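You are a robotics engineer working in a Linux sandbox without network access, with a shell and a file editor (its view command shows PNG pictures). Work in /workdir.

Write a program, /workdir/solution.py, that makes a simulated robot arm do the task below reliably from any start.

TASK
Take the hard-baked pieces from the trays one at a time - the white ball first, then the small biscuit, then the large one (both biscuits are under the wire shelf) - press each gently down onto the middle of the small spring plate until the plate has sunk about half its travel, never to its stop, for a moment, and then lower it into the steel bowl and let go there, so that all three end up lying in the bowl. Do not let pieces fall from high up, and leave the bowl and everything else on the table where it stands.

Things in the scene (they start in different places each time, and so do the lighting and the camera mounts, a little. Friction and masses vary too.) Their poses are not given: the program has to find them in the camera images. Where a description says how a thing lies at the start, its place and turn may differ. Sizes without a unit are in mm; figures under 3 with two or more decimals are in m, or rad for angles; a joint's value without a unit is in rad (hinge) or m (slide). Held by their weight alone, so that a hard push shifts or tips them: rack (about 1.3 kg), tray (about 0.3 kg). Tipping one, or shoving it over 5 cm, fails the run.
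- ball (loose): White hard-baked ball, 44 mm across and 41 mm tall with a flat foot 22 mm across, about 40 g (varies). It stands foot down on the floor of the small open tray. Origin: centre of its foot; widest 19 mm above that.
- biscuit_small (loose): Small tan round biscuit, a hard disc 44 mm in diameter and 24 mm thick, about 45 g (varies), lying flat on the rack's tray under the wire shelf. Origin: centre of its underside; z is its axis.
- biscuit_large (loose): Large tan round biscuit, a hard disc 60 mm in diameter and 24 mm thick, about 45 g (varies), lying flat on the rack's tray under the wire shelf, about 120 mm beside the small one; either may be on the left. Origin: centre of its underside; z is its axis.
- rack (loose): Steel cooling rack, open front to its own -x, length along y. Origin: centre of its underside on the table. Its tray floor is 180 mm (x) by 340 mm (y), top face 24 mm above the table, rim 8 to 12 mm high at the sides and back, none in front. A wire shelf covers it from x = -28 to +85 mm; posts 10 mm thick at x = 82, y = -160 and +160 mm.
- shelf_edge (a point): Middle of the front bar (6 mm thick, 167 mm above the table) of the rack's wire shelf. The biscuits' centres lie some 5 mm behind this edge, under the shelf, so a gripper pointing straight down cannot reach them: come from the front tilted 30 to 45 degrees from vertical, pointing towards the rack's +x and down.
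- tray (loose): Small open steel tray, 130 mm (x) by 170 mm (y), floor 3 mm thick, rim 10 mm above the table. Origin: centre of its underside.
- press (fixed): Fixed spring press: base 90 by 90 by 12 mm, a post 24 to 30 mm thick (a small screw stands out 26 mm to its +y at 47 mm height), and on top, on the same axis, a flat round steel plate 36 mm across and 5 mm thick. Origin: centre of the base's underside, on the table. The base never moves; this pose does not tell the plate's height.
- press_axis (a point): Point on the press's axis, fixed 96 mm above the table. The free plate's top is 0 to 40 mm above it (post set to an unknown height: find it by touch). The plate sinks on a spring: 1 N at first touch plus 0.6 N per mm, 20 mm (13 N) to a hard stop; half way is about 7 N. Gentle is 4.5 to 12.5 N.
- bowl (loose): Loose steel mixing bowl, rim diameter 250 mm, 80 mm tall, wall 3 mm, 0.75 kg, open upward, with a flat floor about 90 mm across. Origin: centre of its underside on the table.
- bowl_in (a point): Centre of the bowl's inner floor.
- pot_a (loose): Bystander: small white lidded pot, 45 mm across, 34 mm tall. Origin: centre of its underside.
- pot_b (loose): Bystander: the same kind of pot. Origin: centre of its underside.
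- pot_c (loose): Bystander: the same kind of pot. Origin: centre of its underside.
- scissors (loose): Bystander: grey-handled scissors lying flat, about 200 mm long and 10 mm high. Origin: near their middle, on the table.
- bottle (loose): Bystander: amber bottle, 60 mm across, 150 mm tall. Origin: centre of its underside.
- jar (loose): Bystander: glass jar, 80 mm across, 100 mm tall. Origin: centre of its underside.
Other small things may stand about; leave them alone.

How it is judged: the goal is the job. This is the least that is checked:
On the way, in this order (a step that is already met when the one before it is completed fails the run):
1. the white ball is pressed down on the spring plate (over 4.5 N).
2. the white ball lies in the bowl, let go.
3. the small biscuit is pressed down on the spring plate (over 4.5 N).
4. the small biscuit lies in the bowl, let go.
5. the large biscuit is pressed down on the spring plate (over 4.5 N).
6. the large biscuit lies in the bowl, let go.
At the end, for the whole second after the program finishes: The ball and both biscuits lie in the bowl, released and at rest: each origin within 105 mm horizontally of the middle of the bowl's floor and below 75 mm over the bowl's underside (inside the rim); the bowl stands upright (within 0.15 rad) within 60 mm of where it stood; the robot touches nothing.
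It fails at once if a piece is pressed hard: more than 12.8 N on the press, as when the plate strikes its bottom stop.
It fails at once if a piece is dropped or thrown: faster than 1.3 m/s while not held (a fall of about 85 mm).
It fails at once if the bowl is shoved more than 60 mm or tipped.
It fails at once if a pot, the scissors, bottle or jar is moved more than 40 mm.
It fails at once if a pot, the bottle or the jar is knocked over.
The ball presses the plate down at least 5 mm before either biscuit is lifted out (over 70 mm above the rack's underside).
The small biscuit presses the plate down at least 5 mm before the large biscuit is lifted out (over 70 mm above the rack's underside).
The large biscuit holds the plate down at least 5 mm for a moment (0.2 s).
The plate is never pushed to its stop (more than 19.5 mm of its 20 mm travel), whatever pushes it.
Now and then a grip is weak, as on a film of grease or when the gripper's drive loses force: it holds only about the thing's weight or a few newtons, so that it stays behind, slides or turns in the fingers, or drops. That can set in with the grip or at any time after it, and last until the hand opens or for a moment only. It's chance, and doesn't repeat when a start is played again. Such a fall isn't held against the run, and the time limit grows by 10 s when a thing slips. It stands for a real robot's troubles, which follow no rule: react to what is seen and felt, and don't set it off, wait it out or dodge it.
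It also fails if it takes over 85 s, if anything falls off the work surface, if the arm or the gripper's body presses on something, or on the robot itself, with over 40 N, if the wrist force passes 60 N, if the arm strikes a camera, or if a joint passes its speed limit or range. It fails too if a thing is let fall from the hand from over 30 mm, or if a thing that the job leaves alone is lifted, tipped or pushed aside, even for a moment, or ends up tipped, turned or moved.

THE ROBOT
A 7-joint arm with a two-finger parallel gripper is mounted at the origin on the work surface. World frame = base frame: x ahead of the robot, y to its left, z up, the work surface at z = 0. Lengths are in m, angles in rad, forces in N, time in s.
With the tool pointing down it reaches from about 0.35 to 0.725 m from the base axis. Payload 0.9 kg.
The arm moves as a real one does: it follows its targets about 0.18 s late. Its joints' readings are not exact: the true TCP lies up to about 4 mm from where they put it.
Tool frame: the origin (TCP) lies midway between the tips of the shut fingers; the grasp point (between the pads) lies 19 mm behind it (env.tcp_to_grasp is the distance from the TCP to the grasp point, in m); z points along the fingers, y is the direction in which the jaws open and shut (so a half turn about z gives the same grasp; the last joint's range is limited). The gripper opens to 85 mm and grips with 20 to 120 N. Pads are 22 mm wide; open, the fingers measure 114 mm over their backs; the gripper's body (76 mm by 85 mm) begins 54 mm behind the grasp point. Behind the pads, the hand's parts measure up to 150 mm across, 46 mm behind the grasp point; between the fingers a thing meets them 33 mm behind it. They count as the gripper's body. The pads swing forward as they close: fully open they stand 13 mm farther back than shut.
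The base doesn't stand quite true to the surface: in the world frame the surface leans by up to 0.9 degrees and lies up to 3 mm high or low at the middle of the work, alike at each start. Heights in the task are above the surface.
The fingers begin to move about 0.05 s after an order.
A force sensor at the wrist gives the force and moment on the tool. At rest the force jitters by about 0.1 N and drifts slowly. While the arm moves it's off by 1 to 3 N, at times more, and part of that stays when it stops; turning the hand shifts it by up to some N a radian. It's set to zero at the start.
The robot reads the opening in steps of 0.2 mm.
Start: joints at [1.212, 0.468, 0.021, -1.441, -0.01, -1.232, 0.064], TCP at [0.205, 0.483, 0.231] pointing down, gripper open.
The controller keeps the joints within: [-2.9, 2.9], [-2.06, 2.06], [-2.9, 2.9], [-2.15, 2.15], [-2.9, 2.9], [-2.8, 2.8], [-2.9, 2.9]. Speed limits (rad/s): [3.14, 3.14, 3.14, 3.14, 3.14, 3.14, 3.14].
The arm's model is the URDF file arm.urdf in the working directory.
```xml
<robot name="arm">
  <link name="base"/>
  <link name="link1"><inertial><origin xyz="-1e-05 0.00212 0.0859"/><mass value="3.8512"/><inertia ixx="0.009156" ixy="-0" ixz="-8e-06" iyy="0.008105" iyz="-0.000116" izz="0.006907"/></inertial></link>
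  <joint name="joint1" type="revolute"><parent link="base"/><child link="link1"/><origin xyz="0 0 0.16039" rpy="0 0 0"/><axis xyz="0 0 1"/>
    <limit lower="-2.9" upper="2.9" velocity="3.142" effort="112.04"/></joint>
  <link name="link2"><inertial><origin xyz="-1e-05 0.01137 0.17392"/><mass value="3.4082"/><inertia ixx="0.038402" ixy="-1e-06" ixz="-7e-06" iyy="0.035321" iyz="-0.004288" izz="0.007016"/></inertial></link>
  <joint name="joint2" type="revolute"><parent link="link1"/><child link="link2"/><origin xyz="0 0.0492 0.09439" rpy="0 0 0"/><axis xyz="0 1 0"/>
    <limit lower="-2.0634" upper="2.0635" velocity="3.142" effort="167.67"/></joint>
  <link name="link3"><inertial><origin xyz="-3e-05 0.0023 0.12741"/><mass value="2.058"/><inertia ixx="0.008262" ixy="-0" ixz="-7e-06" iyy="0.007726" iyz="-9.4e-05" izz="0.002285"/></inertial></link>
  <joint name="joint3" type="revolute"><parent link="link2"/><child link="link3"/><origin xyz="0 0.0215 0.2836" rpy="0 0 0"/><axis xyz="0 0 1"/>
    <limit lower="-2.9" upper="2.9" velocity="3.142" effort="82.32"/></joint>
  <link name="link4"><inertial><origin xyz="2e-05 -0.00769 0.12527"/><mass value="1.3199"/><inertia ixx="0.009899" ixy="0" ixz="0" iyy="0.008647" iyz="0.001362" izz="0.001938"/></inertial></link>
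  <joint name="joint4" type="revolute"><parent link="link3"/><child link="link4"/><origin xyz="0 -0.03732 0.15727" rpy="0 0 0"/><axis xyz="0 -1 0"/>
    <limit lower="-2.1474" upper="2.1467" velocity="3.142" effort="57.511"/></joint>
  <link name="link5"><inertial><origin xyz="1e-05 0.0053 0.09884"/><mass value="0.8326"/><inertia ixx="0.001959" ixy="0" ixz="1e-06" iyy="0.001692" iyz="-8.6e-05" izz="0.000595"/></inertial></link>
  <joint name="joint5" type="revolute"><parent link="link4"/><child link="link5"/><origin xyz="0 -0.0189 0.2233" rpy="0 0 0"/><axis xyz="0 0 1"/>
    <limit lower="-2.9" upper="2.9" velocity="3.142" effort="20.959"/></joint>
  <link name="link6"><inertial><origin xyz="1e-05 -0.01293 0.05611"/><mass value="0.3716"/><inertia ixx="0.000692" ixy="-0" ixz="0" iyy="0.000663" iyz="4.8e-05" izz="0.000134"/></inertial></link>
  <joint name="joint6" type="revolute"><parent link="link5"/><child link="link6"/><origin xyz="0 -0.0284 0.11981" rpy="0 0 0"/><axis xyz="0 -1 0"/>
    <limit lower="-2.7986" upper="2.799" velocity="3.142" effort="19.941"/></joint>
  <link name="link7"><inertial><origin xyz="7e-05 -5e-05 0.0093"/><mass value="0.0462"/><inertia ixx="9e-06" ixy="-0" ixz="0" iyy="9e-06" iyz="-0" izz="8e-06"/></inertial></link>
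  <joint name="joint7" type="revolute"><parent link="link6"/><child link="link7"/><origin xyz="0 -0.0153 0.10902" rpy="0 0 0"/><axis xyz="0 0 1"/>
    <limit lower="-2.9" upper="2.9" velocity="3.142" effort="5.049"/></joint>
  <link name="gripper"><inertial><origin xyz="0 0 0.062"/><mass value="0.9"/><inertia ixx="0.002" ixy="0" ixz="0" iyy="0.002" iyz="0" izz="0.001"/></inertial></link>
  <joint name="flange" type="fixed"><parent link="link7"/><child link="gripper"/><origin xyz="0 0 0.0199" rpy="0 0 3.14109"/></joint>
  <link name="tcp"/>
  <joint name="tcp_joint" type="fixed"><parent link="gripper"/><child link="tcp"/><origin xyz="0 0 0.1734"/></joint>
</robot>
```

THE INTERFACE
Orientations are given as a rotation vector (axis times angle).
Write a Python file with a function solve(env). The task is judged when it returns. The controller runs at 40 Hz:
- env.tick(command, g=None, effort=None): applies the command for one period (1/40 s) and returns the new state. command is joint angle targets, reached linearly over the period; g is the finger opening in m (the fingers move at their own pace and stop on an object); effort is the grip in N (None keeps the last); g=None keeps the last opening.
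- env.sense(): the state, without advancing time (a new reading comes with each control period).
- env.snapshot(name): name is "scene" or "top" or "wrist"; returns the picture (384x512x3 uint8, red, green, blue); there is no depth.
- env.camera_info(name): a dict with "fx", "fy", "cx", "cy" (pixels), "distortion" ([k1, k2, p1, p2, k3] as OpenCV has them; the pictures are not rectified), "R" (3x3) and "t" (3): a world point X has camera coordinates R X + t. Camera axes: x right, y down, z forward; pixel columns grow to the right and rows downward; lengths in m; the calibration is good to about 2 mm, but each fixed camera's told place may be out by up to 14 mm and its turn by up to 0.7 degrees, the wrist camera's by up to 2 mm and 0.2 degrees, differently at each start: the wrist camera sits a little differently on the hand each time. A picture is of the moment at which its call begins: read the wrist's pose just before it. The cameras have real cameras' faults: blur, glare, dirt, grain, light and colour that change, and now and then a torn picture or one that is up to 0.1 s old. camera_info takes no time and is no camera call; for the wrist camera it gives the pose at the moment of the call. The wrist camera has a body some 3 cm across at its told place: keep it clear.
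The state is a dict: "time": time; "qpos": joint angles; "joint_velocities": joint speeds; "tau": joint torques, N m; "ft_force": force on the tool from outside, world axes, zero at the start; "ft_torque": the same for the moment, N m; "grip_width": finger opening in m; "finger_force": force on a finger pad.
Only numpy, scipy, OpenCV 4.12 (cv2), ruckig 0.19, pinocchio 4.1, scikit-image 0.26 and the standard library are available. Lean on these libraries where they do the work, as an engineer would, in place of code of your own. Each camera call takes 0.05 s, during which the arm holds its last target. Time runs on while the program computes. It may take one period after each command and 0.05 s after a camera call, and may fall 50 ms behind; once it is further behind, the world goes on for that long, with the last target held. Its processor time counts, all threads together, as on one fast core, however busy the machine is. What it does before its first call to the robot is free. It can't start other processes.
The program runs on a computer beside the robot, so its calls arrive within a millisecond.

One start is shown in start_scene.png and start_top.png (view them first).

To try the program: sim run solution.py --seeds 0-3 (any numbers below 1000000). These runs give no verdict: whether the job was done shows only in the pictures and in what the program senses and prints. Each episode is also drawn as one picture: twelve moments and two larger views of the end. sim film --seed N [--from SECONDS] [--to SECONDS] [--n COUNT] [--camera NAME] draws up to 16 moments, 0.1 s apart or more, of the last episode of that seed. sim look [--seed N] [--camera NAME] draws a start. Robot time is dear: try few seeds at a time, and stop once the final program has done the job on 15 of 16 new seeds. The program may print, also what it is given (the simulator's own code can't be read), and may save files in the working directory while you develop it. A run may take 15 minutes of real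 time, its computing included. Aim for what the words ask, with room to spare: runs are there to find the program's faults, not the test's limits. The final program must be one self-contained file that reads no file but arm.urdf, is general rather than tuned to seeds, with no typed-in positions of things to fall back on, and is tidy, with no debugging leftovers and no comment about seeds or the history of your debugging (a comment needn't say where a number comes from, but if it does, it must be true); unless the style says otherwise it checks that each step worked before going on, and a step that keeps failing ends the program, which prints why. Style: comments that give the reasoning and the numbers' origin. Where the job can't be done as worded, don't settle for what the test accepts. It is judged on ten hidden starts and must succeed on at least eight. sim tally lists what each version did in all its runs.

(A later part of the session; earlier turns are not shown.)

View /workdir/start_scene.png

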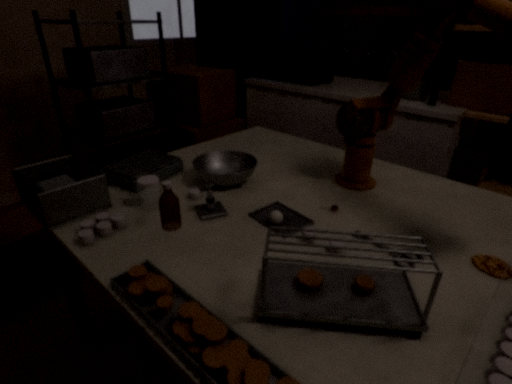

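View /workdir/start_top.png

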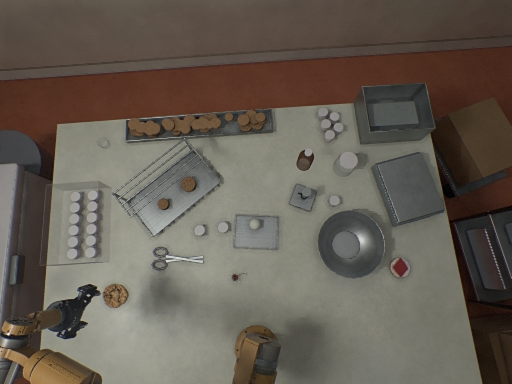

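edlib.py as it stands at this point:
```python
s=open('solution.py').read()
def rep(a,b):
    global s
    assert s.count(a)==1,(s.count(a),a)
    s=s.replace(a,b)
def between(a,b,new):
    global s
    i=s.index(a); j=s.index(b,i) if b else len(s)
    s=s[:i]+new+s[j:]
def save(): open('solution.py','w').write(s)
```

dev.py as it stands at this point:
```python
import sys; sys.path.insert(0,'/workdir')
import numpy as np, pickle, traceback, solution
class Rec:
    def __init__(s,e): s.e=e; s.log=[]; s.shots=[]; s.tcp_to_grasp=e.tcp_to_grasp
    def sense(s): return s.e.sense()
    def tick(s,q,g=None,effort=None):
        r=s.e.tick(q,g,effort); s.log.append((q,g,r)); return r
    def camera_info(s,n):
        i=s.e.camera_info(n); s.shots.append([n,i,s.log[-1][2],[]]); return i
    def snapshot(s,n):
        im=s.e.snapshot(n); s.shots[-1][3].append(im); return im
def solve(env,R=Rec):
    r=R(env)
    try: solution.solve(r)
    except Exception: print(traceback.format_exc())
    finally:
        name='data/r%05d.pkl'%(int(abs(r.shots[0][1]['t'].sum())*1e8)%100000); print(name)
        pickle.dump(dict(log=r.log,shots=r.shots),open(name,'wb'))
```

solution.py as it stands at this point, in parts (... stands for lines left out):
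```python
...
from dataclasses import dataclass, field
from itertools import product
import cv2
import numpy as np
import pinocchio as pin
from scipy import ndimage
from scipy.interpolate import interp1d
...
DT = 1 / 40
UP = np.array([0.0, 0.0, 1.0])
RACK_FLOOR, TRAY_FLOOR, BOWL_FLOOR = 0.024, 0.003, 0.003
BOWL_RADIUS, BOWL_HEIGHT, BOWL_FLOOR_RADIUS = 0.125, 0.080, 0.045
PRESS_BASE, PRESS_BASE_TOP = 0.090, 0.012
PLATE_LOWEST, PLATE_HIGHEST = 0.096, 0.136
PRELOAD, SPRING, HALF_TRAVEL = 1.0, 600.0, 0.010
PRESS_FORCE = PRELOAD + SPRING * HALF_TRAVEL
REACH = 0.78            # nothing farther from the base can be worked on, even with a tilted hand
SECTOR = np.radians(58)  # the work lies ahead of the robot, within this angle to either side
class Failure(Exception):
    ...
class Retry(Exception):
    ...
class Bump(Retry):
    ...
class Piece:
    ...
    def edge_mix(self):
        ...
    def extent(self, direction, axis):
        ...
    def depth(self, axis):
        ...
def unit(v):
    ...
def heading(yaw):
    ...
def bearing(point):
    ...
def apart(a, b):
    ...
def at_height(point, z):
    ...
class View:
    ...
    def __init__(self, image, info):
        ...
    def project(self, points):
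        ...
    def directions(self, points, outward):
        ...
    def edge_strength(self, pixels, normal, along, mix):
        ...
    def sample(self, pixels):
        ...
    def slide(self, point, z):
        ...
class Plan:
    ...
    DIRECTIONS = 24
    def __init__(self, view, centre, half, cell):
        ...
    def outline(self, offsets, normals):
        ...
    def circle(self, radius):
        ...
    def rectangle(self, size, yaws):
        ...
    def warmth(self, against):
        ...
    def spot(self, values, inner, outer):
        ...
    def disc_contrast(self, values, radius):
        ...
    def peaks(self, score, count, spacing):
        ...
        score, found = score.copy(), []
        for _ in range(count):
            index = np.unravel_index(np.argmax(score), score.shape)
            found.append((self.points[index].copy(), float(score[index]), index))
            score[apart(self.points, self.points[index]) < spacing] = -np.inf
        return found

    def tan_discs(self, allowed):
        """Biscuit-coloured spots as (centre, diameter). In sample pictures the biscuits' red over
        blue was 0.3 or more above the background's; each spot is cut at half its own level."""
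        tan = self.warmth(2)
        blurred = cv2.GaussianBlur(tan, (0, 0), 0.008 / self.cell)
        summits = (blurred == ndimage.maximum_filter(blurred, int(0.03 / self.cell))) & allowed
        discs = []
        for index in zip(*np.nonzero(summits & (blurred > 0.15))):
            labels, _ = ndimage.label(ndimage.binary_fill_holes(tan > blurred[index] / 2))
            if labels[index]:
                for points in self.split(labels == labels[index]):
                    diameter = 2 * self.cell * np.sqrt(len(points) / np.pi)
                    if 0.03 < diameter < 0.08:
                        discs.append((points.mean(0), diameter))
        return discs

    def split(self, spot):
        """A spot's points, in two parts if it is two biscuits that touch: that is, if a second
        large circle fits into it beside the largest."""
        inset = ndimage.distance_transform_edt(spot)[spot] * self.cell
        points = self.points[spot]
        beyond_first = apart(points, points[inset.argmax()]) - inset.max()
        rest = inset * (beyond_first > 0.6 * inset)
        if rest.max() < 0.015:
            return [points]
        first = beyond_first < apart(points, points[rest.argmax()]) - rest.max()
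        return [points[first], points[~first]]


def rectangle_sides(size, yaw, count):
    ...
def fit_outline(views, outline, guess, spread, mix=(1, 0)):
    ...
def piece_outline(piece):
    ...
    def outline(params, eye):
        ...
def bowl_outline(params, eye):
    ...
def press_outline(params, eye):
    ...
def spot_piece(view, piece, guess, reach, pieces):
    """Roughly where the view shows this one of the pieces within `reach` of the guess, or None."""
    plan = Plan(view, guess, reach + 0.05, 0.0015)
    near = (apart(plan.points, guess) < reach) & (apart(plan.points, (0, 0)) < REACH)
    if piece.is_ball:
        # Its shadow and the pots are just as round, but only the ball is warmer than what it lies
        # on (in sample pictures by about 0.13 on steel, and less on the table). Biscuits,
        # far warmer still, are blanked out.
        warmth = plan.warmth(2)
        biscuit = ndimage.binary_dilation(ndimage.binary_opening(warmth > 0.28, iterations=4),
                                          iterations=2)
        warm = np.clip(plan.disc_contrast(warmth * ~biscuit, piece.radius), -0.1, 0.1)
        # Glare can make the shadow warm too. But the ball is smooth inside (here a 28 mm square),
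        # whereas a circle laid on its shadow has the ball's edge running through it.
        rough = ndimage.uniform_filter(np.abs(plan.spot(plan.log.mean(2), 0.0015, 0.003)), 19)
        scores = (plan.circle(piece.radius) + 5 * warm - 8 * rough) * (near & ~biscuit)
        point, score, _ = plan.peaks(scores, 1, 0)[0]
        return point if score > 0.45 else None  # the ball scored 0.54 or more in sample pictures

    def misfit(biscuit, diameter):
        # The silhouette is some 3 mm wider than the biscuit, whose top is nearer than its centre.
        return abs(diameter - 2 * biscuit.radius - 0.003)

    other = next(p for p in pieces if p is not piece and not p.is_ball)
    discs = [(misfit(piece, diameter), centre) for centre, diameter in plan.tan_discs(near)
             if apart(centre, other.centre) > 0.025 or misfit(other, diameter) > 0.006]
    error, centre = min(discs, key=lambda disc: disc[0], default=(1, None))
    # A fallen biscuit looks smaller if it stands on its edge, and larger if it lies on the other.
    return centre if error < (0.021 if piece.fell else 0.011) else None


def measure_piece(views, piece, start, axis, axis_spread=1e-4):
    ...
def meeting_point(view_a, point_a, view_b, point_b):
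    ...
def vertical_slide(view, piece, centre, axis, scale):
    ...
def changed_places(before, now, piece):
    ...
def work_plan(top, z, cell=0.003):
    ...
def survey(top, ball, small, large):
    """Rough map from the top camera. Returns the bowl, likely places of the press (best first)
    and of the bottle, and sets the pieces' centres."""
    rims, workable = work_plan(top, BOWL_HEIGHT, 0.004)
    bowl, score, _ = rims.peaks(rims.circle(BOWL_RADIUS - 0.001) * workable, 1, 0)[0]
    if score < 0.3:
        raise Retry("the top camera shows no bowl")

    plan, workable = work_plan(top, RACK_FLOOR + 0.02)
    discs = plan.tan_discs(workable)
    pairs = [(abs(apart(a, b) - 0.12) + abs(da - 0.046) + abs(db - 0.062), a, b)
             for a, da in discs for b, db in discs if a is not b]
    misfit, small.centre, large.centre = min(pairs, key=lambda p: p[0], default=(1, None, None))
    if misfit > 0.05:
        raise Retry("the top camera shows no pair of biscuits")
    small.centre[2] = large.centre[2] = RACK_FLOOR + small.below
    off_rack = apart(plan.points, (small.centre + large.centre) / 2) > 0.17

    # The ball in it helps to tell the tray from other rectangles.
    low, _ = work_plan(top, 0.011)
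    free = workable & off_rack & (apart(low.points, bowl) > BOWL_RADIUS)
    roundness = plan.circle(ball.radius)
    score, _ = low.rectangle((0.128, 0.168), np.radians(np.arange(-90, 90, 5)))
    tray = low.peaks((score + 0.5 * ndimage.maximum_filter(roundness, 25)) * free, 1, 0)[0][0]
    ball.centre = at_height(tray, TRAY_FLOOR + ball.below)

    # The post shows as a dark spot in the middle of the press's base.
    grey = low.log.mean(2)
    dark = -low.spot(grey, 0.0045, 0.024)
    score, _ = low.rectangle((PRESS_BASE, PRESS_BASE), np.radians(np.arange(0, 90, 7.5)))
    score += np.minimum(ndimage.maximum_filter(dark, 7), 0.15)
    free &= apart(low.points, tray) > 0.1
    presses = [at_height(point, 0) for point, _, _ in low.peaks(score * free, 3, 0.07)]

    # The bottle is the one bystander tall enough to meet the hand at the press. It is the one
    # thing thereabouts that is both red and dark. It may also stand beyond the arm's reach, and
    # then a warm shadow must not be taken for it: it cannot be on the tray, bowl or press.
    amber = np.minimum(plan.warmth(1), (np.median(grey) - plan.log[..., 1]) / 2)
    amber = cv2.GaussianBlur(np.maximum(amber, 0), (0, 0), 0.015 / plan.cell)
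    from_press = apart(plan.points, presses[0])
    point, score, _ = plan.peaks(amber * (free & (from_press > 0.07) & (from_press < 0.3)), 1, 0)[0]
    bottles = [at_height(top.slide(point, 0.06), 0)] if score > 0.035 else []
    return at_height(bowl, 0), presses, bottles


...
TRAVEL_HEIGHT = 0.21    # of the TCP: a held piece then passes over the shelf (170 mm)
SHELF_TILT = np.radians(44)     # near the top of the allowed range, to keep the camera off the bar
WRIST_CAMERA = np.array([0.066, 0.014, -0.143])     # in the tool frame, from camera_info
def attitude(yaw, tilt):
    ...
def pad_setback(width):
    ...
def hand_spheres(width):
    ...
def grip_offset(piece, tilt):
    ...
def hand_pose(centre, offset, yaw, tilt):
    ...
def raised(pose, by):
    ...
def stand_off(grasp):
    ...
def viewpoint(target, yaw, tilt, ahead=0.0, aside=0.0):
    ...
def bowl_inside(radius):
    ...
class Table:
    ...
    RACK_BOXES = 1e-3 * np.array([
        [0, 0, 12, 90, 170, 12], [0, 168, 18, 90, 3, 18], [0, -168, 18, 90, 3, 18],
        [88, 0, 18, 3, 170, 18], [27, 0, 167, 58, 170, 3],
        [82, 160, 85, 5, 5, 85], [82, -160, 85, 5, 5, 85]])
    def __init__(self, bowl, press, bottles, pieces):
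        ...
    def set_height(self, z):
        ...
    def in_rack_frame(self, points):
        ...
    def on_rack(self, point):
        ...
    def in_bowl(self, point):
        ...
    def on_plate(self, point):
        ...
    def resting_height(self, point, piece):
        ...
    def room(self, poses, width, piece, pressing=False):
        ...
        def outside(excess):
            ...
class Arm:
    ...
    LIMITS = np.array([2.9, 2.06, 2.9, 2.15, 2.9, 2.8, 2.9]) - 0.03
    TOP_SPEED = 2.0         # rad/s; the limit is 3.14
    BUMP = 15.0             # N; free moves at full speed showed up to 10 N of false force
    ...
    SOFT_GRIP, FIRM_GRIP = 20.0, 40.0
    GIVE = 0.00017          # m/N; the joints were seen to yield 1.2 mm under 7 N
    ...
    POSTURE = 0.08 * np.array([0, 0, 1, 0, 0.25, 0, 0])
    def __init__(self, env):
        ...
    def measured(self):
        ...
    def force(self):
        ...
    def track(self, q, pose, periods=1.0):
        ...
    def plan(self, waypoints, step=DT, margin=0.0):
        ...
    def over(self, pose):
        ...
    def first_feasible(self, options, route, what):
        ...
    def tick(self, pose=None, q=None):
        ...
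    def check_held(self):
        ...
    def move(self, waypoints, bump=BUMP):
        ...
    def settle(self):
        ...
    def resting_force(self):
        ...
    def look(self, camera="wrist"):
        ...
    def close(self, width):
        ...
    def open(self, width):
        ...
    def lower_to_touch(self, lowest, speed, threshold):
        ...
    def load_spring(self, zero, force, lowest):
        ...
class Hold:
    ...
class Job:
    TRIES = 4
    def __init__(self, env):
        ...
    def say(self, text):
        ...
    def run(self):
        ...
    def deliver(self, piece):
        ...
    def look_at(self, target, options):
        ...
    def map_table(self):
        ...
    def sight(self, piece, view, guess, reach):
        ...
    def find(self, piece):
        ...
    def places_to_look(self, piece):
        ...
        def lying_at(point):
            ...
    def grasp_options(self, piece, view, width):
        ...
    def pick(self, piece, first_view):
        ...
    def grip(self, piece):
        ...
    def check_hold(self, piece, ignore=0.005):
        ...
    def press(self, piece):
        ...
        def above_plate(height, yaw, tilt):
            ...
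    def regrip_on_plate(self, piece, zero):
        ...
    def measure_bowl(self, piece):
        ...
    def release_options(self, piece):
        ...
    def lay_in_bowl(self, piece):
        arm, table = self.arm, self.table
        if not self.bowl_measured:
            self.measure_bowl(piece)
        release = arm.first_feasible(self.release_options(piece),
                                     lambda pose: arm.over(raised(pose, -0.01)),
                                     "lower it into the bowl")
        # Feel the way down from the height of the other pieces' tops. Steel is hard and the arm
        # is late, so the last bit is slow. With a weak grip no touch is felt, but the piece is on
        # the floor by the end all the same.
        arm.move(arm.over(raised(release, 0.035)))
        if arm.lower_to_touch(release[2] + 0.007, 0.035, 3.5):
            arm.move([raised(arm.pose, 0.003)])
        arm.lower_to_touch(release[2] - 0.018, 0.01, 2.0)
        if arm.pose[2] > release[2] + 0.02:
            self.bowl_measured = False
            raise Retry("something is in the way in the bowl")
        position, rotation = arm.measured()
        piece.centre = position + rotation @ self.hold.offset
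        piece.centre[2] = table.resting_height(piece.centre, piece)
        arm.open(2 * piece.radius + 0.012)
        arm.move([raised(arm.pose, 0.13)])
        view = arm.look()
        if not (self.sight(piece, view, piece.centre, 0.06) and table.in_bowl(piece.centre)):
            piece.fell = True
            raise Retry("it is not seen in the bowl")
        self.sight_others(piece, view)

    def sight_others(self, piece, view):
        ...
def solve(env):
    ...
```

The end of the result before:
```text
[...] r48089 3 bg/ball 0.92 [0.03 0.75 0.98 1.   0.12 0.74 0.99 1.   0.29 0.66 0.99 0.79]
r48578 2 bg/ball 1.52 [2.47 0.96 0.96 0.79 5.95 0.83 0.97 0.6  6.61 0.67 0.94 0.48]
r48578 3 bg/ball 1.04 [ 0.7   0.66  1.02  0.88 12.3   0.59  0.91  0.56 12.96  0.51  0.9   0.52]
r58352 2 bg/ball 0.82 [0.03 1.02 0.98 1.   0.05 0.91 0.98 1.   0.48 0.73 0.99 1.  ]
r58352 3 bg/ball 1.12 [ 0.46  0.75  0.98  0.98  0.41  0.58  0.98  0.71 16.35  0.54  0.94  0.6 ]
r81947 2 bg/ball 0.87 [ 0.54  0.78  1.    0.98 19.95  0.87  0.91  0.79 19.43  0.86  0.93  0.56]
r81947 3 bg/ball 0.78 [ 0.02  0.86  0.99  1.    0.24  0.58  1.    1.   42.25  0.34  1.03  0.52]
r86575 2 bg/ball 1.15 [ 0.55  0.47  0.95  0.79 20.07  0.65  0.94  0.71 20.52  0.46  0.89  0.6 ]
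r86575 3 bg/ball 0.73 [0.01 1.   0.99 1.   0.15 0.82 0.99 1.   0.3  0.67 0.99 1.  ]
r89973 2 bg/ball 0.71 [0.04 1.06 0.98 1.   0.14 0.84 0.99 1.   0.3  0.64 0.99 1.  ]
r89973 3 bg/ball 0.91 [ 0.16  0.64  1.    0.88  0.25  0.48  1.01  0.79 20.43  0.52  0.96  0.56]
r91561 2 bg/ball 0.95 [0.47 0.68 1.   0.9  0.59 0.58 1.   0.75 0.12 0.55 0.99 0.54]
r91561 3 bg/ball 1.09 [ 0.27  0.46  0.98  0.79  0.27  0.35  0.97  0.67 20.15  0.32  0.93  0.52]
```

```bash
cd /workdir && cat > t16.py <<'E'
from solution import *
import pickle,glob,itertools
np.set_printoptions(precision=2,suppress=True,linewidth=200)
b=Piece('b',.022,.019,True)
CFG=[(0,0),(0.1,0),(0.15,0),(0,1),(0,2),(.1,1),(.1,2),(.15,1)]
def det(v,g,reach,cfgs):
    plan=Plan(v,g,reach+.05,.0015); near=apart(plan.points,g)<reach; w=plan.warmth(2); grey=plan.log.mean(2)
    bis=ndimage.binary_dilation(ndimage.binary_opening(w>.28,iterations=4),iterations=2)
    base=plan.circle(.022)-8*ndimage.uniform_filter(np.abs(plan.spot(grey,.0015,.003)),19)
    clip=np.clip((cv2.GaussianBlur(plan.log[...,0],(0,0),1)-np.log(235+12))/np.log(267/247),0,1)
    br=ndimage.uniform_filter(grey,19); out=[]
    for a,W in cfgs:
        ww=np.maximum(w,a*clip) if a else w
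        ww=np.where(clip>0,ww,w)
        sc=base+5*np.clip(plan.disc_contrast(ww*~bis,.022),-.1,.1)
        if W: sc=sc+W*clip.mean()**.5*np.minimum(br-np.median(grey),.1)
        p,s,_=plan.peaks(sc*(near&~bis),1,0)[0]; out.append((p,s))
    return out,plan
R={c:[] for c in CFG}
for f in sorted(glob.glob('data/r*.pkl')):
    S=pickle.load(open(f,'rb')); I=[np.median(s[3],0) for s in S['shots']]
    if len(I)<4: continue
    P=[b,Piece('s',.022,.012),Piece('l',.03,.012)]; bowl=survey(View(I[0],S['shots'][0][1]),*P)[0]; g=b.centre.copy()
    T=[(2,g),(3,g)]+[(k,bowl+.027*UP) for k,s in enumerate(S['shots']) if s[0]=='wrist' and apart(View(I[k],s[1]).eye,bowl)<.1 and .05<s[2]['grip_width'] and s[2]['finger_force']<1][:2]
    for k,g in T:
        info=S['shots'][k][1]; o,plan=det(View(I[k],info),g,.07,[(0,0)]); c0=o[0][0]
        if '58352' in f and k>3:
            o,_=det(View(I[k],info),g,.07,CFG); print(k,[(p[:2].round(3).tolist(),round(s,2)) for p,s in o]); continue
        d=apart(plan.points,c0); ball=np.median((np.exp(plan.log.mean(2))-12)[d<.018])
        rows=[]
        for lvl in (ball,210,235,255,290):
            rows.append([(apart(p,c0),s) for p,s in det(View(np.clip(I[k]*lvl/ball,0,255),info),c0,.06,CFG)[0]])
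        for j,c in enumerate(CFG): R[c].append([r[j] for r in rows])
for c,r in R.items():
    r=np.array(r); ok=r[...,0]<.005; print(c,len(r),'wrong',(~ok).sum(0),'right but <.45',(ok&(r[...,1]<.45)).sum(0),'min',r[:,0,1].min().round(2))
E
python t16.py
```

```text
8 [([0.34, -0.291], 0.23), ([0.283, -0.299], 0.31), ([0.352, -0.251], 0.4), ([0.34, -0.291], 0.27), ([0.34, -0.291], 0.32), ([0.283, -0.299], 0.35), ([0.283, -0.299], 0.4), ([0.352, -0.251], 0.44)]
9 [([0.338, -0.29], 0.4), ([0.329, -0.294], 0.31), ([0.287, -0.267], 0.37), ([0.338, -0.29], 0.43), ([0.338, -0.29], 0.47), ([0.329, -0.294], 0.34), ([0.329, -0.294], 0.38), ([0.287, -0.267], 0.4)]
(0, 0) 50 wrong [ 0  2  6 14 27] right but <.45 [0 0 1 2 6] min 0.54
(0.1, 0) 50 wrong [ 2  5  6  7 18] right but <.45 [0 0 0 4 4] min 0.48
(0.15, 0) 50 wrong [ 4  6 10 14 22] right but <.45 [0 0 1 1 1] min 0.58
(0, 1) 50 wrong [ 0  3  3 12 24] right but <.45 [0 0 1 1 6] min 0.57
(0, 2) 50 wrong [ 0  4  2 11 24] right but <.45 [0 0 1 1 5] min 0.59
(0.1, 1) 50 wrong [ 2  5  6  9 17] right but <.45 [0 0 1 3 4] min 0.52
(0.1, 2) 50 wrong [ 2  8  6 11 17] right but <.45 [0 0 1 0 3] min 0.55
(0.15, 1) 50 wrong [ 4  9 13 14 21] right but <.45 [0 0 0 0 0] min 0.61
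```

```bash
cd /workdir && python - <<'E'
from edlib import *
rep("""        arm.open(2 * piece.radius + 0.012)
        arm.move([raised(arm.pose, 0.13)])
        view = arm.look()
        if not (self.sight(piece, view, piece.centre, 0.06) and table.in_bowl(piece.centre)):
            piece.fell = True
            raise Retry("it is not seen in the bowl")
        self.sight_others(piece, view)
""","""        felt = arm.state["finger_force"] > 0.2
        arm.open(2 * piece.radius + 0.012)
        arm.move([raised(arm.pose, 0.13)])
        self.check_laid(piece, felt)

    def check_laid(self, piece, felt):
        \"\"\"Look for the piece in the bowl, if need be from a second place, where the glare differs.

        On a floor that glares white, the white ball can vanish from every picture. If it was
        `felt` in the fingers until they opened down there, it is in the bowl all the same.\"\"\"
        table = self.table
        view = self.arm.look()
        seen = self.sight(piece, view, piece.centre, 0.06)
        if not seen:
            view = self.look_at(table.bowl, [(bearing(table.bowl), 0.0, -0.04, side)
                                             for side in (0.1, -0.1)])
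            seen = self.sight(piece, view, piece.centre, 0.06)
        if not ((seen or felt) and table.in_bowl(piece.centre)):
            piece.fell = True
            raise Retry("it is not seen in the bowl")
        if not seen:
            self.say(f"the {piece.name} cannot be seen, but was felt until its release in the bowl")
        self.sight_others(piece, view)
"""); save()
E
awk 'length>100' solution.py; md5sum solution.py; sim run solution.py --seeds 506
```

```text
5a14cac6ea118b3e74c150ad1e2b8e2a  solution.py
seed 506: ran (56.91 s, 0.16 s of it while the program computed)
  peaks (forces smoothed over 0.04 s; joint_speed as a share of its limit): {'wrist_N': 10.61, 'joint_speed': 0.56}
  printed:
      8.4 s  picked up the ball
     13.2 s  pressed the ball with 7.1 N; the plate stands at 104 mm
     21.9 s  the ball cannot be seen, but was felt until its release in the bowl
     21.9 s  the ball lies in the bowl
     27.1 s  the grip on the small biscuit is slack
     29.1 s  picked up the small biscuit
     33.1 s  pressed the small biscuit with 6.5 N; the plate stands at 103 mm
     38.8 s  the small biscuit lies in the bowl
     45.7 s  picked up the large biscuit
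     49.4 s  pressed the large biscuit with 6.4 N; the plate stands at 103 mm
     55.5 s  the large biscuit lies in the bowl
     55.5 s  all three pieces were pressed and lie in the bowl
seed 506 drawn, picture: /workdir/pics/film_50_506.png
1 run
```

View /workdir/pics/film_50_506.png

```bash
cd /workdir && sim run solution.py --seeds 600-603
```

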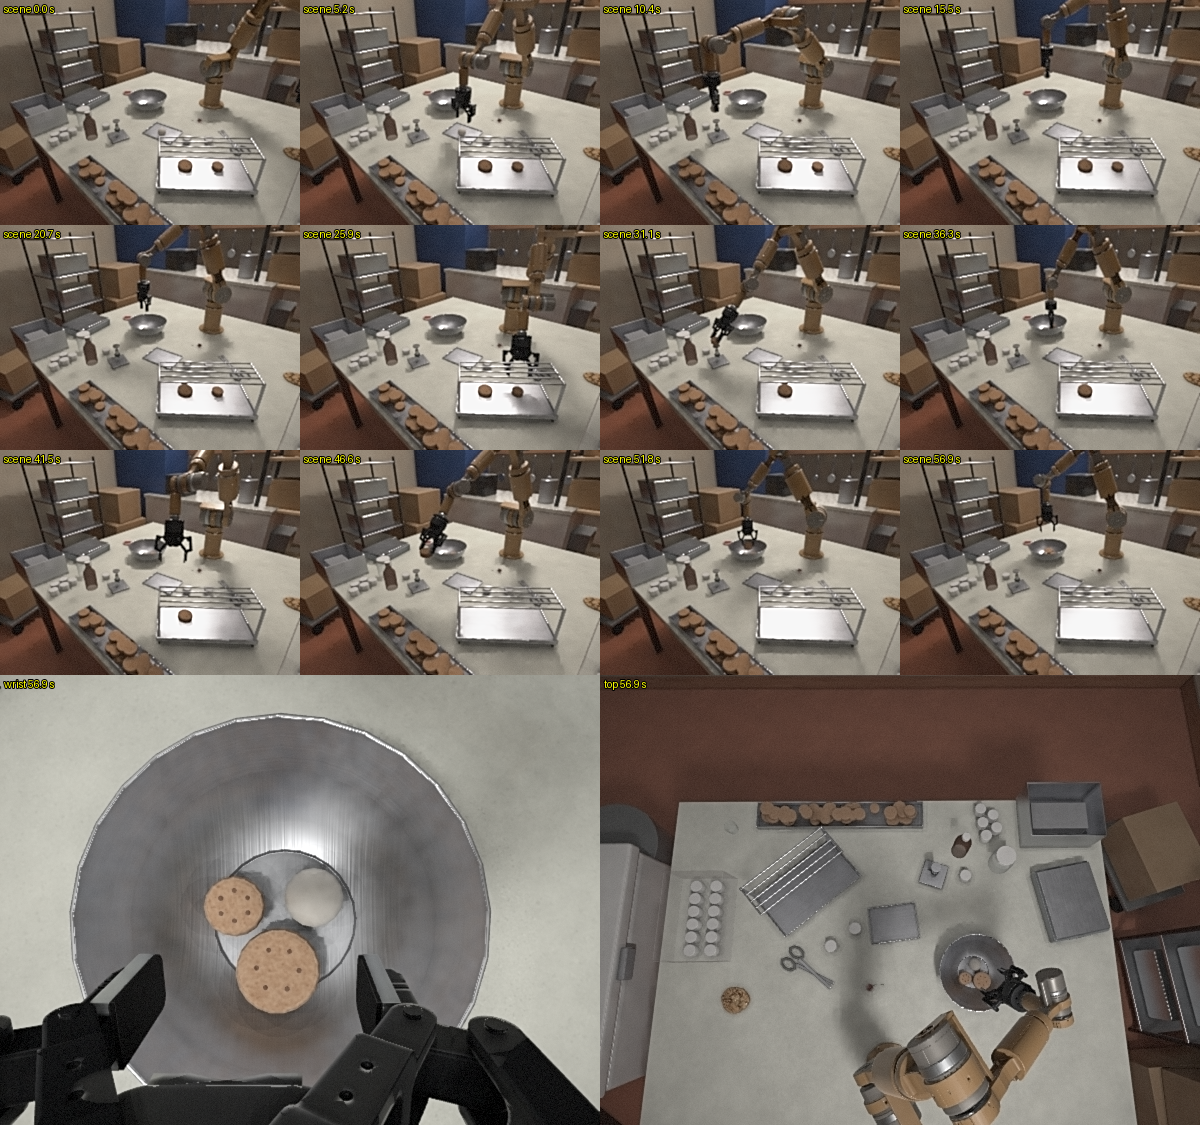

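```text
seed 600: ran (57.44 s, 0.19 s of it while the program computed)
  peaks (forces smoothed over 0.04 s; joint_speed as a share of its limit): {'wrist_N': 10.97, 'joint_speed': 0.58}
  printed:
      7.7 s  picked up the ball
     12.2 s  pressed the ball with 7.1 N; the plate stands at 101 mm
     19.3 s  the ball lies in the bowl
     26.4 s  the grip on the small biscuit is slack
     28.4 s  picked up the small biscuit
     32.0 s  pressed the small biscuit with 7.3 N; the plate stands at 109 mm
     37.0 s  the small biscuit lies in the bowl
     45.6 s  picked up the large biscuit
     49.5 s  pressed the large biscuit with 7.2 N; the plate stands at 104 mm
     56.0 s  the large biscuit lies in the bowl
     56.0 s  all three pieces were pressed and lie in the bowl
seed 601: ran (54.85 s, 0.23 s of it while the program computed)
  peaks (forces smoothed over 0.04 s; joint_speed as a share of its limit): {'wrist_N': 10.59, 'joint_speed': 0.56}
  printed:
      7.0 s  the grip on the ball is slack
      8.9 s  picked up the ball
     13.4 s  pressed the ball with 7.1 N; the plate stands at 106 mm
     20.7 s  the ball lies in the bowl
     27.4 s  picked up the small biscuit
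     30.9 s  pressed the small biscuit with 6.7 N; the plate stands at 106 mm
     36.8 s  the small biscuit lies in the bowl
     43.8 s  picked up the large biscuit
     47.6 s  pressed the large biscuit with 6.7 N; the plate stands at 107 mm
     53.4 s  the large biscuit lies in the bowl
     53.4 s  all three pieces were pressed and lie in the bowl
seed 602: ran (54.26 s, 0.21 s of it while the program computed)
  peaks (forces smoothed over 0.04 s; joint_speed as a share of its limit): {'wrist_N': 12.15, 'joint_speed': 0.55}
  printed:
      8.3 s  picked up the ball
     11.7 s  pressed the ball with 7.0 N; the plate stands at 137 mm
     18.6 s  the ball lies in the bowl
     25.4 s  picked up the small biscuit
     29.2 s  pressed the small biscuit with 6.8 N; the plate stands at 132 mm
     35.4 s  the small biscuit lies in the bowl
     40.9 s  the grip on the large biscuit is slack
     42.9 s  picked up the large biscuit
     46.5 s  pressed the large biscuit with 6.8 N; the plate stands at 134 mm
     52.8 s  the large biscuit lies in the bowl
     52.8 s  all three pieces were pressed and lie in the bowl
seed 603: ran (54.18 s, 0.2 s of it while the program computed)
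  peaks (forces smoothed over 0.04 s; joint_speed as a share of its limit): {'wrist_N': 11.83, 'joint_speed': 0.57}
  printed:
      8.4 s  picked up the ball
     12.7 s  pressed the ball with 6.9 N; the plate stands at 112 mm
     19.8 s  the ball lies in the bowl
     26.6 s  picked up the small biscuit
     30.4 s  pressed the small biscuit with 7.0 N; the plate stands at 115 mm
     35.8 s  the small biscuit lies in the bowl
     41.1 s  the grip on the large biscuit is slack
     43.1 s  picked up the large biscuit
     47.0 s  pressed the large biscuit with 6.7 N; the plate stands at 111 mm
     52.7 s  the large biscuit lies in the bowl
     52.7 s  all three pieces were pressed and lie in the bowl
seed 600 drawn, picture: /workdir/pics/film_54_600.png
seed 601 drawn, picture: /workdir/pics/film_54_601.png
seed 602 drawn, picture: /workdir/pics/film_54_602.png
seed 603 drawn, picture: /workdir/pics/film_54_603.png
4 run
```

```bash
cd /workdir && sim run solution.py --seeds 604-609
```

```text
seed 604: ran (53.48 s, 0.21 s of it while the program computed)
  peaks (forces smoothed over 0.04 s; joint_speed as a share of its limit): {'wrist_N': 12.54, 'joint_speed': 0.58}
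  printed:
      8.2 s  picked up the ball
     11.8 s  pressed the ball with 6.9 N; the plate stands at 126 mm
     19.0 s  the ball lies in the bowl
     26.1 s  picked up the small biscuit
     30.1 s  pressed the small biscuit with 6.9 N; the plate stands at 132 mm
     35.9 s  the small biscuit lies in the bowl
     42.8 s  picked up the large biscuit
     46.6 s  pressed the large biscuit with 7.4 N; the plate stands at 132 mm
     52.0 s  the large biscuit lies in the bowl
     52.0 s  all three pieces were pressed and lie in the bowl
seed 605: ran (53.92 s, 0.17 s of it while the program computed)
  peaks (forces smoothed over 0.04 s; joint_speed as a share of its limit): {'wrist_N': 9.52, 'joint_speed': 0.55}
  printed:
      8.4 s  picked up the ball
     12.8 s  pressed the ball with 6.6 N; the plate stands at 113 mm
     20.0 s  the ball lies in the bowl
     26.9 s  picked up the small biscuit
     30.6 s  pressed the small biscuit with 7.0 N; the plate stands at 114 mm
     36.3 s  the small biscuit lies in the bowl
     43.1 s  picked up the large biscuit
     46.6 s  pressed the large biscuit with 6.9 N; the plate stands at 113 mm
     52.5 s  the large biscuit lies in the bowl
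     52.5 s  all three pieces were pressed and lie in the bowl
seed 606: ran (51.77 s, 0.22 s of it while the program computed)
  peaks (forces smoothed over 0.04 s; joint_speed as a share of its limit): {'wrist_N': 11.53, 'joint_speed': 0.57}
  printed:
      8.4 s  picked up the ball
     11.7 s  pressed the ball with 7.0 N; the plate stands at 137 mm
     18.7 s  the ball lies in the bowl
     25.5 s  picked up the small biscuit
     29.0 s  pressed the small biscuit with 7.0 N; the plate stands at 139 mm
     34.3 s  the small biscuit lies in the bowl
     41.1 s  picked up the large biscuit
     45.0 s  pressed the large biscuit with 7.1 N; the plate stands at 138 mm
     50.3 s  the large biscuit lies in the bowl
     50.3 s  all three pieces were pressed and lie in the bowl
seed 607: ran (53.18 s, 0.23 s of it while the program computed)
  peaks (forces smoothed over 0.04 s; joint_speed as a share of its limit): {'wrist_N': 11.15, 'joint_speed': 0.56}
  printed:
      8.3 s  picked up the ball
     12.1 s  pressed the ball with 6.8 N; the plate stands at 120 mm
     19.5 s  the ball lies in the bowl
     26.3 s  picked up the small biscuit
     29.7 s  pressed the small biscuit with 6.6 N; the plate stands at 125 mm
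     35.2 s  the small biscuit lies in the bowl
     42.1 s  picked up the large biscuit
     45.9 s  pressed the large biscuit with 7.1 N; the plate stands at 126 mm
     51.7 s  the large biscuit lies in the bowl
     51.7 s  all three pieces were pressed and lie in the bowl
seed 608: ran (53.98 s, 0.15 s of it while the program computed)
  peaks (forces smoothed over 0.04 s; joint_speed as a share of its limit): {'wrist_N': 11.44, 'joint_speed': 0.58}
  printed:
      8.3 s  picked up the ball
     11.8 s  pressed the ball with 6.6 N; the plate stands at 131 mm
     18.9 s  the ball lies in the bowl
     25.8 s  picked up the small biscuit
     29.5 s  pressed the small biscuit with 7.0 N; the plate stands at 128 mm
     35.7 s  the small biscuit lies in the bowl
     42.6 s  picked up the large biscuit
     46.2 s  pressed the large biscuit with 6.9 N; the plate stands at 130 mm
     52.5 s  the large biscuit lies in the bowl
     52.5 s  all three pieces were pressed and lie in the bowl
seed 609: ran (2.1 s)
  peaks (forces smoothed over 0.04 s; joint_speed as a share of its limit): {'wrist_N': 0.03, 'joint_speed': 0.0}
  printed:
      0.1 s  the top camera shows no pair of biscuits
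      0.2 s  the top camera shows no pair of biscuits
      0.5 s  the top camera shows no pair of biscuits
      0.7 s  the top camera shows no pair of biscuits
    Stopped: the top camera's pictures give no map
seed 604 drawn, picture: /workdir/pics/film_60_604.png
seed 605 drawn, picture: /workdir/pics/film_60_605.png
seed 606 drawn, picture: /workdir/pics/film_60_606.png
seed 607 drawn, picture: /workdir/pics/film_60_607.png
seed 608 drawn, picture: /workdir/pics/film_60_608.png
seed 609 drawn, picture: /workdir/pics/film_60_609.png
6 run
```

```bash
cd /workdir && sim run dev.py --seeds 609 | tee o.txt; f=$(grep -o 'data/r[0-9]*.pkl' o.txt); python - $f <<'E'
from solution import *
import pickle,sys
np.set_printoptions(precision=3,suppress=True,linewidth=200)
s=pickle.load(open(sys.argv[1],'rb'))['shots'][0]; im=np.median(s[3],0); top=View(im,s[1])
plan,w=work_plan(top,RACK_FLOOR+.02); print(plan.tan_discs(w))
tan=plan.warmth(2); bl=cv2.GaussianBlur(tan,(0,0),.008/.003); print([(p,s) for p,s,_ in plan.peaks(bl*w,6,.04)])
t=cv2.cvtColor((tan*400).clip(0,255).astype(np.uint8),8); t=cv2.resize(t,None,fx=768/t.shape[0],fy=768/t.shape[0])
cv2.imwrite('m0.png',np.hstack([cv2.resize(im.astype(np.uint8)[...,::-1],None,fx=2,fy=2),t]))
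E
```

View /workdir/m0.png

```text
seed 609: ran (2.1 s)
  peaks (forces smoothed over 0.04 s; joint_speed as a share of its limit): {'wrist_N': 0.03, 'joint_speed': 0.0}
  printed:
      0.1 s  the top camera shows no pair of biscuits
      0.2 s  the top camera shows no pair of biscuits
      0.5 s  the top camera shows no pair of biscuits
      0.7 s  the top camera shows no pair of biscuits
    Stopped: the top camera's pictures give no map
    data/r57106.pkl
seed 609 drawn, picture: /workdir/pics/film_61_609.png
1 run
[(array([0.55 , 0.353, 0.044]), np.float64(0.052332955780514966))]
[(array([0.548, 0.357, 0.044]), 0.16651277244091034), (array([0.617, 0.252, 0.044]), 0.10616067051887512), (array([ 0.755, -0.192,  0.044]), 0.09194149076938629), (array([0.419, 0.639, 0.044]), 0.04670950025320053), (array([ 0.536, -0.063,  0.044]), 0.04646063596010208), (array([0.458, 0.63 , 0.044]), 0.032280705869197845)]
```

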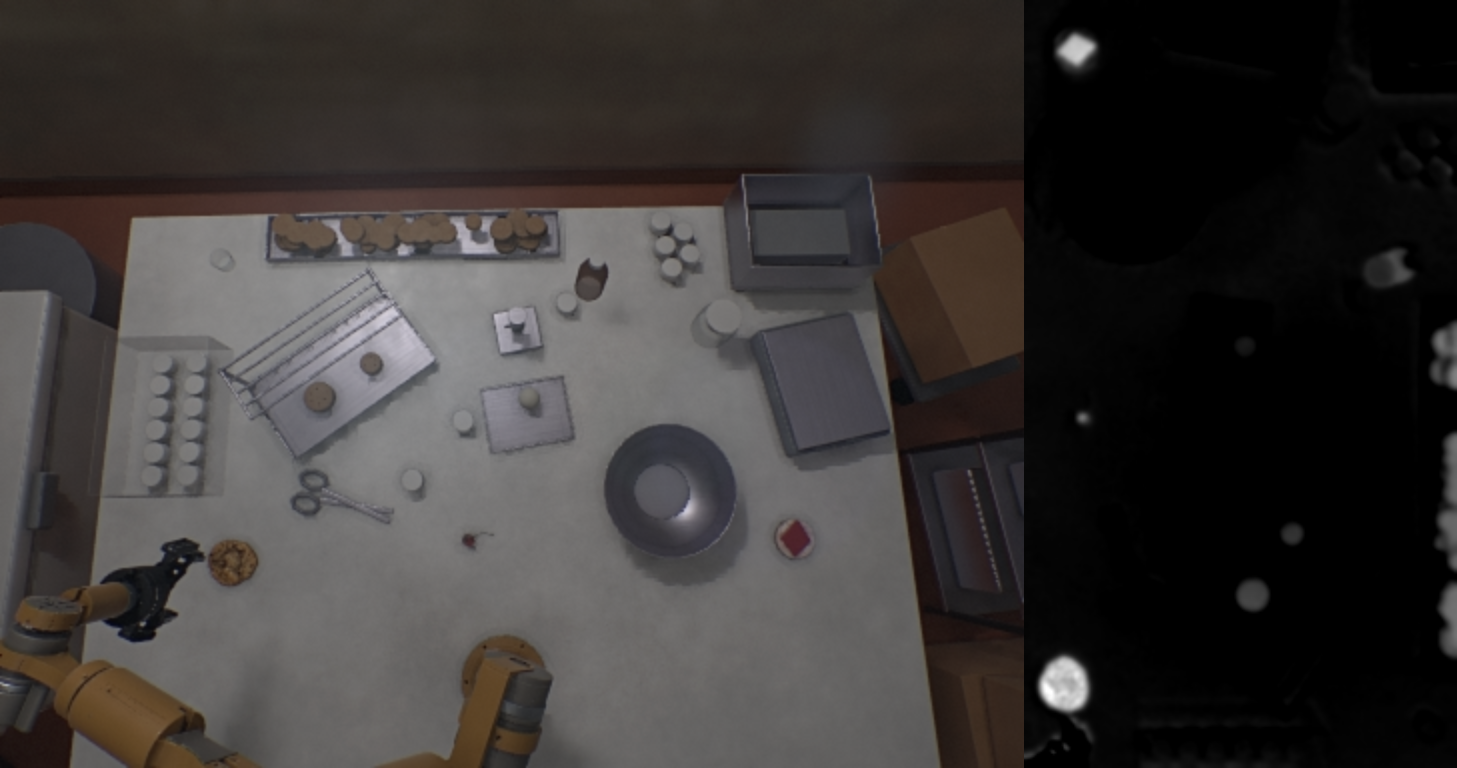

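```bash
cd /workdir && cat reg.py | head -30; grep -l "snapshot" *.py; cat > t17.py <<'E'
from solution import *
import pickle,glob
np.set_printoptions(precision=2,suppress=True,linewidth=200)
T=pickle.load(open('tops.pkl','rb')); L=[];W=[]
for f in sorted(glob.glob('data/r*.pkl')):
    S=pickle.load(open(f,'rb')); s=S['shots'][0]; T[f[5:11]]=(np.median(s[3],0),s[1])
    if '57106' in f: continue
    P=[Piece('b',.022,.019,True),Piece('s',.022,.012),Piece('l',.03,.012)]; survey(View(*T[f[5:11]]),*P)
    for s in S['shots']:
        v=View(np.median(s[3],0),s[1])
        if s[0]=='wrist' and apart(v.eye,P[2].centre)<.25 and s[2]['finger_force']<.1:
            plan=Plan(v,P[2].centre,.105,.0015); bl=cv2.GaussianBlur(plan.warmth(2),(0,0),.008/.0015); W.append((bl*(apart(plan.points,P[2].centre)<.05)).max())
for s,v in T.items():
    top=View(*v); P=[Piece('b',.022,.019,True),Piece('s',.022,.012),Piece('l',.03,.012)]
    try: survey(top,*P); c=P[1].centre
    except Retry: c=np.array([.617,.252,0])
    plan,w=work_plan(top,.044); bl=cv2.GaussianBlur(plan.warmth(2),(0,0),.008/.003); d=apart(plan.points,c)
    L.append((bl[d<.01].max(),bl[d<.01].max()-np.median(bl[(d>.04)&(d<.06)])))
L=np.array(L); print(np.sort(L,0)[:12].T,np.median(L,0)); print(np.sort(W))
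E
python t17.py
```

```text
# offline only: approximate top-camera pose for the 'look' pictures, from the fixed clutter
import numpy as np,cv2,pickle,glob
d=pickle.load(open('data/p0.pkl','rb')); i=d['top_i']
K=np.array([[i['fx'],0,i['cx']],[0,i['fy'],i['cy']],[0,0,1]]); dist=i['distortion']
ref=np.median(d['top'],0).astype('u1')
def back(uv,z):
    n=cv2.undistortPoints(np.float32(uv).reshape(-1,1,2),K,dist).reshape(-1,2); r=np.c_[n,np.ones(len(n))]@i['R']; c=-i['R'].T@i['t']
    return c+r*((z-c[2])/r[:,2])[:,None]
def prep(im):
    f=np.log(im.astype('f4')+15); f=cv2.GaussianBlur(f,(0,0),1)-cv2.GaussianBlur(f,(0,0),6); return f
L=[(396,268),(234,271),(145,123),(185,122),(215,121),(255,118),(331,124),(85,200),(85,235),(245,330),(380,110),(420,135),(385,165),(430,205),(392,218),(65,118)]
Z=[.01,.01,.03,.03,.03,.03,.03,.03,.03,.0,.06,.08,.05,.05,.04,0]
P=np.array([back([l],z)[0] for l,z in zip(L,Z)])
R=prep(ref); out={}
for f in sorted(glob.glob('looks/top_*.png')):
    im=cv2.imread(f)[...,::-1]; I=prep(im); uv=[]
    for (u,v) in L:
        T=R[v-14:v+15,u-14:u+15]; u0,v0=max(u-50,0),max(v-50,0)
        s=cv2.matchTemplate(I[v0:v+51,u0:u+51],T,cv2.TM_CCOEFF_NORMED); l=cv2.minMaxLoc(s)[3]; uv.append((u0+l[0]+14,v0+l[1]+14))
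    ok,rv,tv,inl=cv2.solvePnPRansac(P,np.float64(uv),K,dist,cv2.Rodrigues(i['R'])[0],i['t'].reshape(3,1).copy(),True,1000,2.5)
    Rm=cv2.Rodrigues(rv)[0]; print(f,len(inl),(-Rm.T@tv).ravel().round(3))
    out[int(f[10:-4])]=(im.copy(),dict(i,R=Rm,t=tv.ravel()))
pickle.dump(out,open('tops.pkl','wb'))
debug_solution.py
dev.py
part2.py
prev.py
probe.py
probe2.py
solution.py
[[0.11 0.19 0.21 0.22 0.22 0.24 0.31 0.32 0.33 0.33 0.39 0.41]
 [0.16 0.24 0.26 0.27 0.28 0.29 0.35 0.36 0.36 0.39 0.46 0.46]] [0.45 0.52]
[0.   0.   0.   0.   0.01 0.01 0.01 0.01 0.41 0.44 0.44 0.46 0.47 0.49 0.5  0.5  0.5  0.5  0.51 0.51 0.51 0.51 0.52 0.52 0.52 0.53 0.53 0.53 0.53 0.53 0.53 0.53 0.53 0.54 0.54 0.54 0.54 0.54 0.54
 0.55 0.55 0.55 0.55 0.55 0.56 0.56 0.56 0.56 0.56 0.58 0.58 0.58]
```

```bash
cd /workdir && cp solution.py prev.py && python - <<'E'
from edlib import *
between("    def tan_discs(self, allowed):","    def split(self, spot):",'''    def tan_discs(self, allowed, least, share=0.0):
        """Biscuit-coloured spots as (centre, diameter): those whose red over blue stands out from
        their surroundings by `least`, and by `share` of the strongest spot's. In sample pictures
        the biscuits stood out by about 0.5, but by only 0.16 through a hazy lens."""
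        tan = self.warmth(2)
        blurred = cv2.GaussianBlur(tan, (0, 0), 0.008 / self.cell)
        summits = (blurred == ndimage.maximum_filter(blurred, int(0.03 / self.cell))) & allowed
        least, around = max(least, share * blurred[allowed].max(initial=0)), int(0.08 / self.cell)
        discs = []
        for i, j in zip(*np.nonzero(summits & (blurred > least / 3))):
            ground = np.median(tan[max(i - around, 0):i + around, max(j - around, 0):j + around])
            if blurred[i, j] - ground < least:
                continue
            labels, _ = ndimage.label(ndimage.binary_fill_holes(tan > (blurred[i, j] + ground) / 2))
            if labels[i, j]:
                for points in self.split(labels == labels[i, j]):
                    diameter = 2 * self.cell * np.sqrt(len(points) / np.pi)
                    if 0.03 < diameter < 0.08:
                        discs.append((points.mean(0), diameter))
        return discs

''')
rep("""    discs = [(misfit(piece, diameter), centre) for centre, diameter in plan.tan_discs(near)
""","""    # The ball has a quarter of a biscuit's colour. Where a biscuit is known to lie, comparing
    # with the strongest spot rules the ball out, in haze too; a fallen one may not be there at all.
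    spots = plan.tan_discs(near, 0.15) if piece.fell else plan.tan_discs(near, 0.07, share=0.4)
    discs = [(misfit(piece, diameter), centre) for centre, diameter in spots
""")
rep("plan.tan_discs(workable)\n","plan.tan_discs(workable, 0.07)\n")
save()
E
awk 'length>100' solution.py
cat > snap.py <<'E'
import numpy as np,pickle
def solve(env):
    i=env.camera_info('top'); im=np.median([env.snapshot('top') for _ in range(3)],0).astype('u1')
    pickle.dump((im,i),open('data/s%05d.pkl'%(int(abs(np.sum(i['t']))*1e8)%100000),'wb'))
E
sim run snap.py --seeds 700-739 | tail -3; ls data/s*.pkl | wc -l
```

```text
seed 739: ran (1.45 s)
  peaks (forces smoothed over 0.04 s; joint_speed as a share of its limit): {'wrist_N': 0.06, 'joint_speed': 0.0}
40 run
40
```

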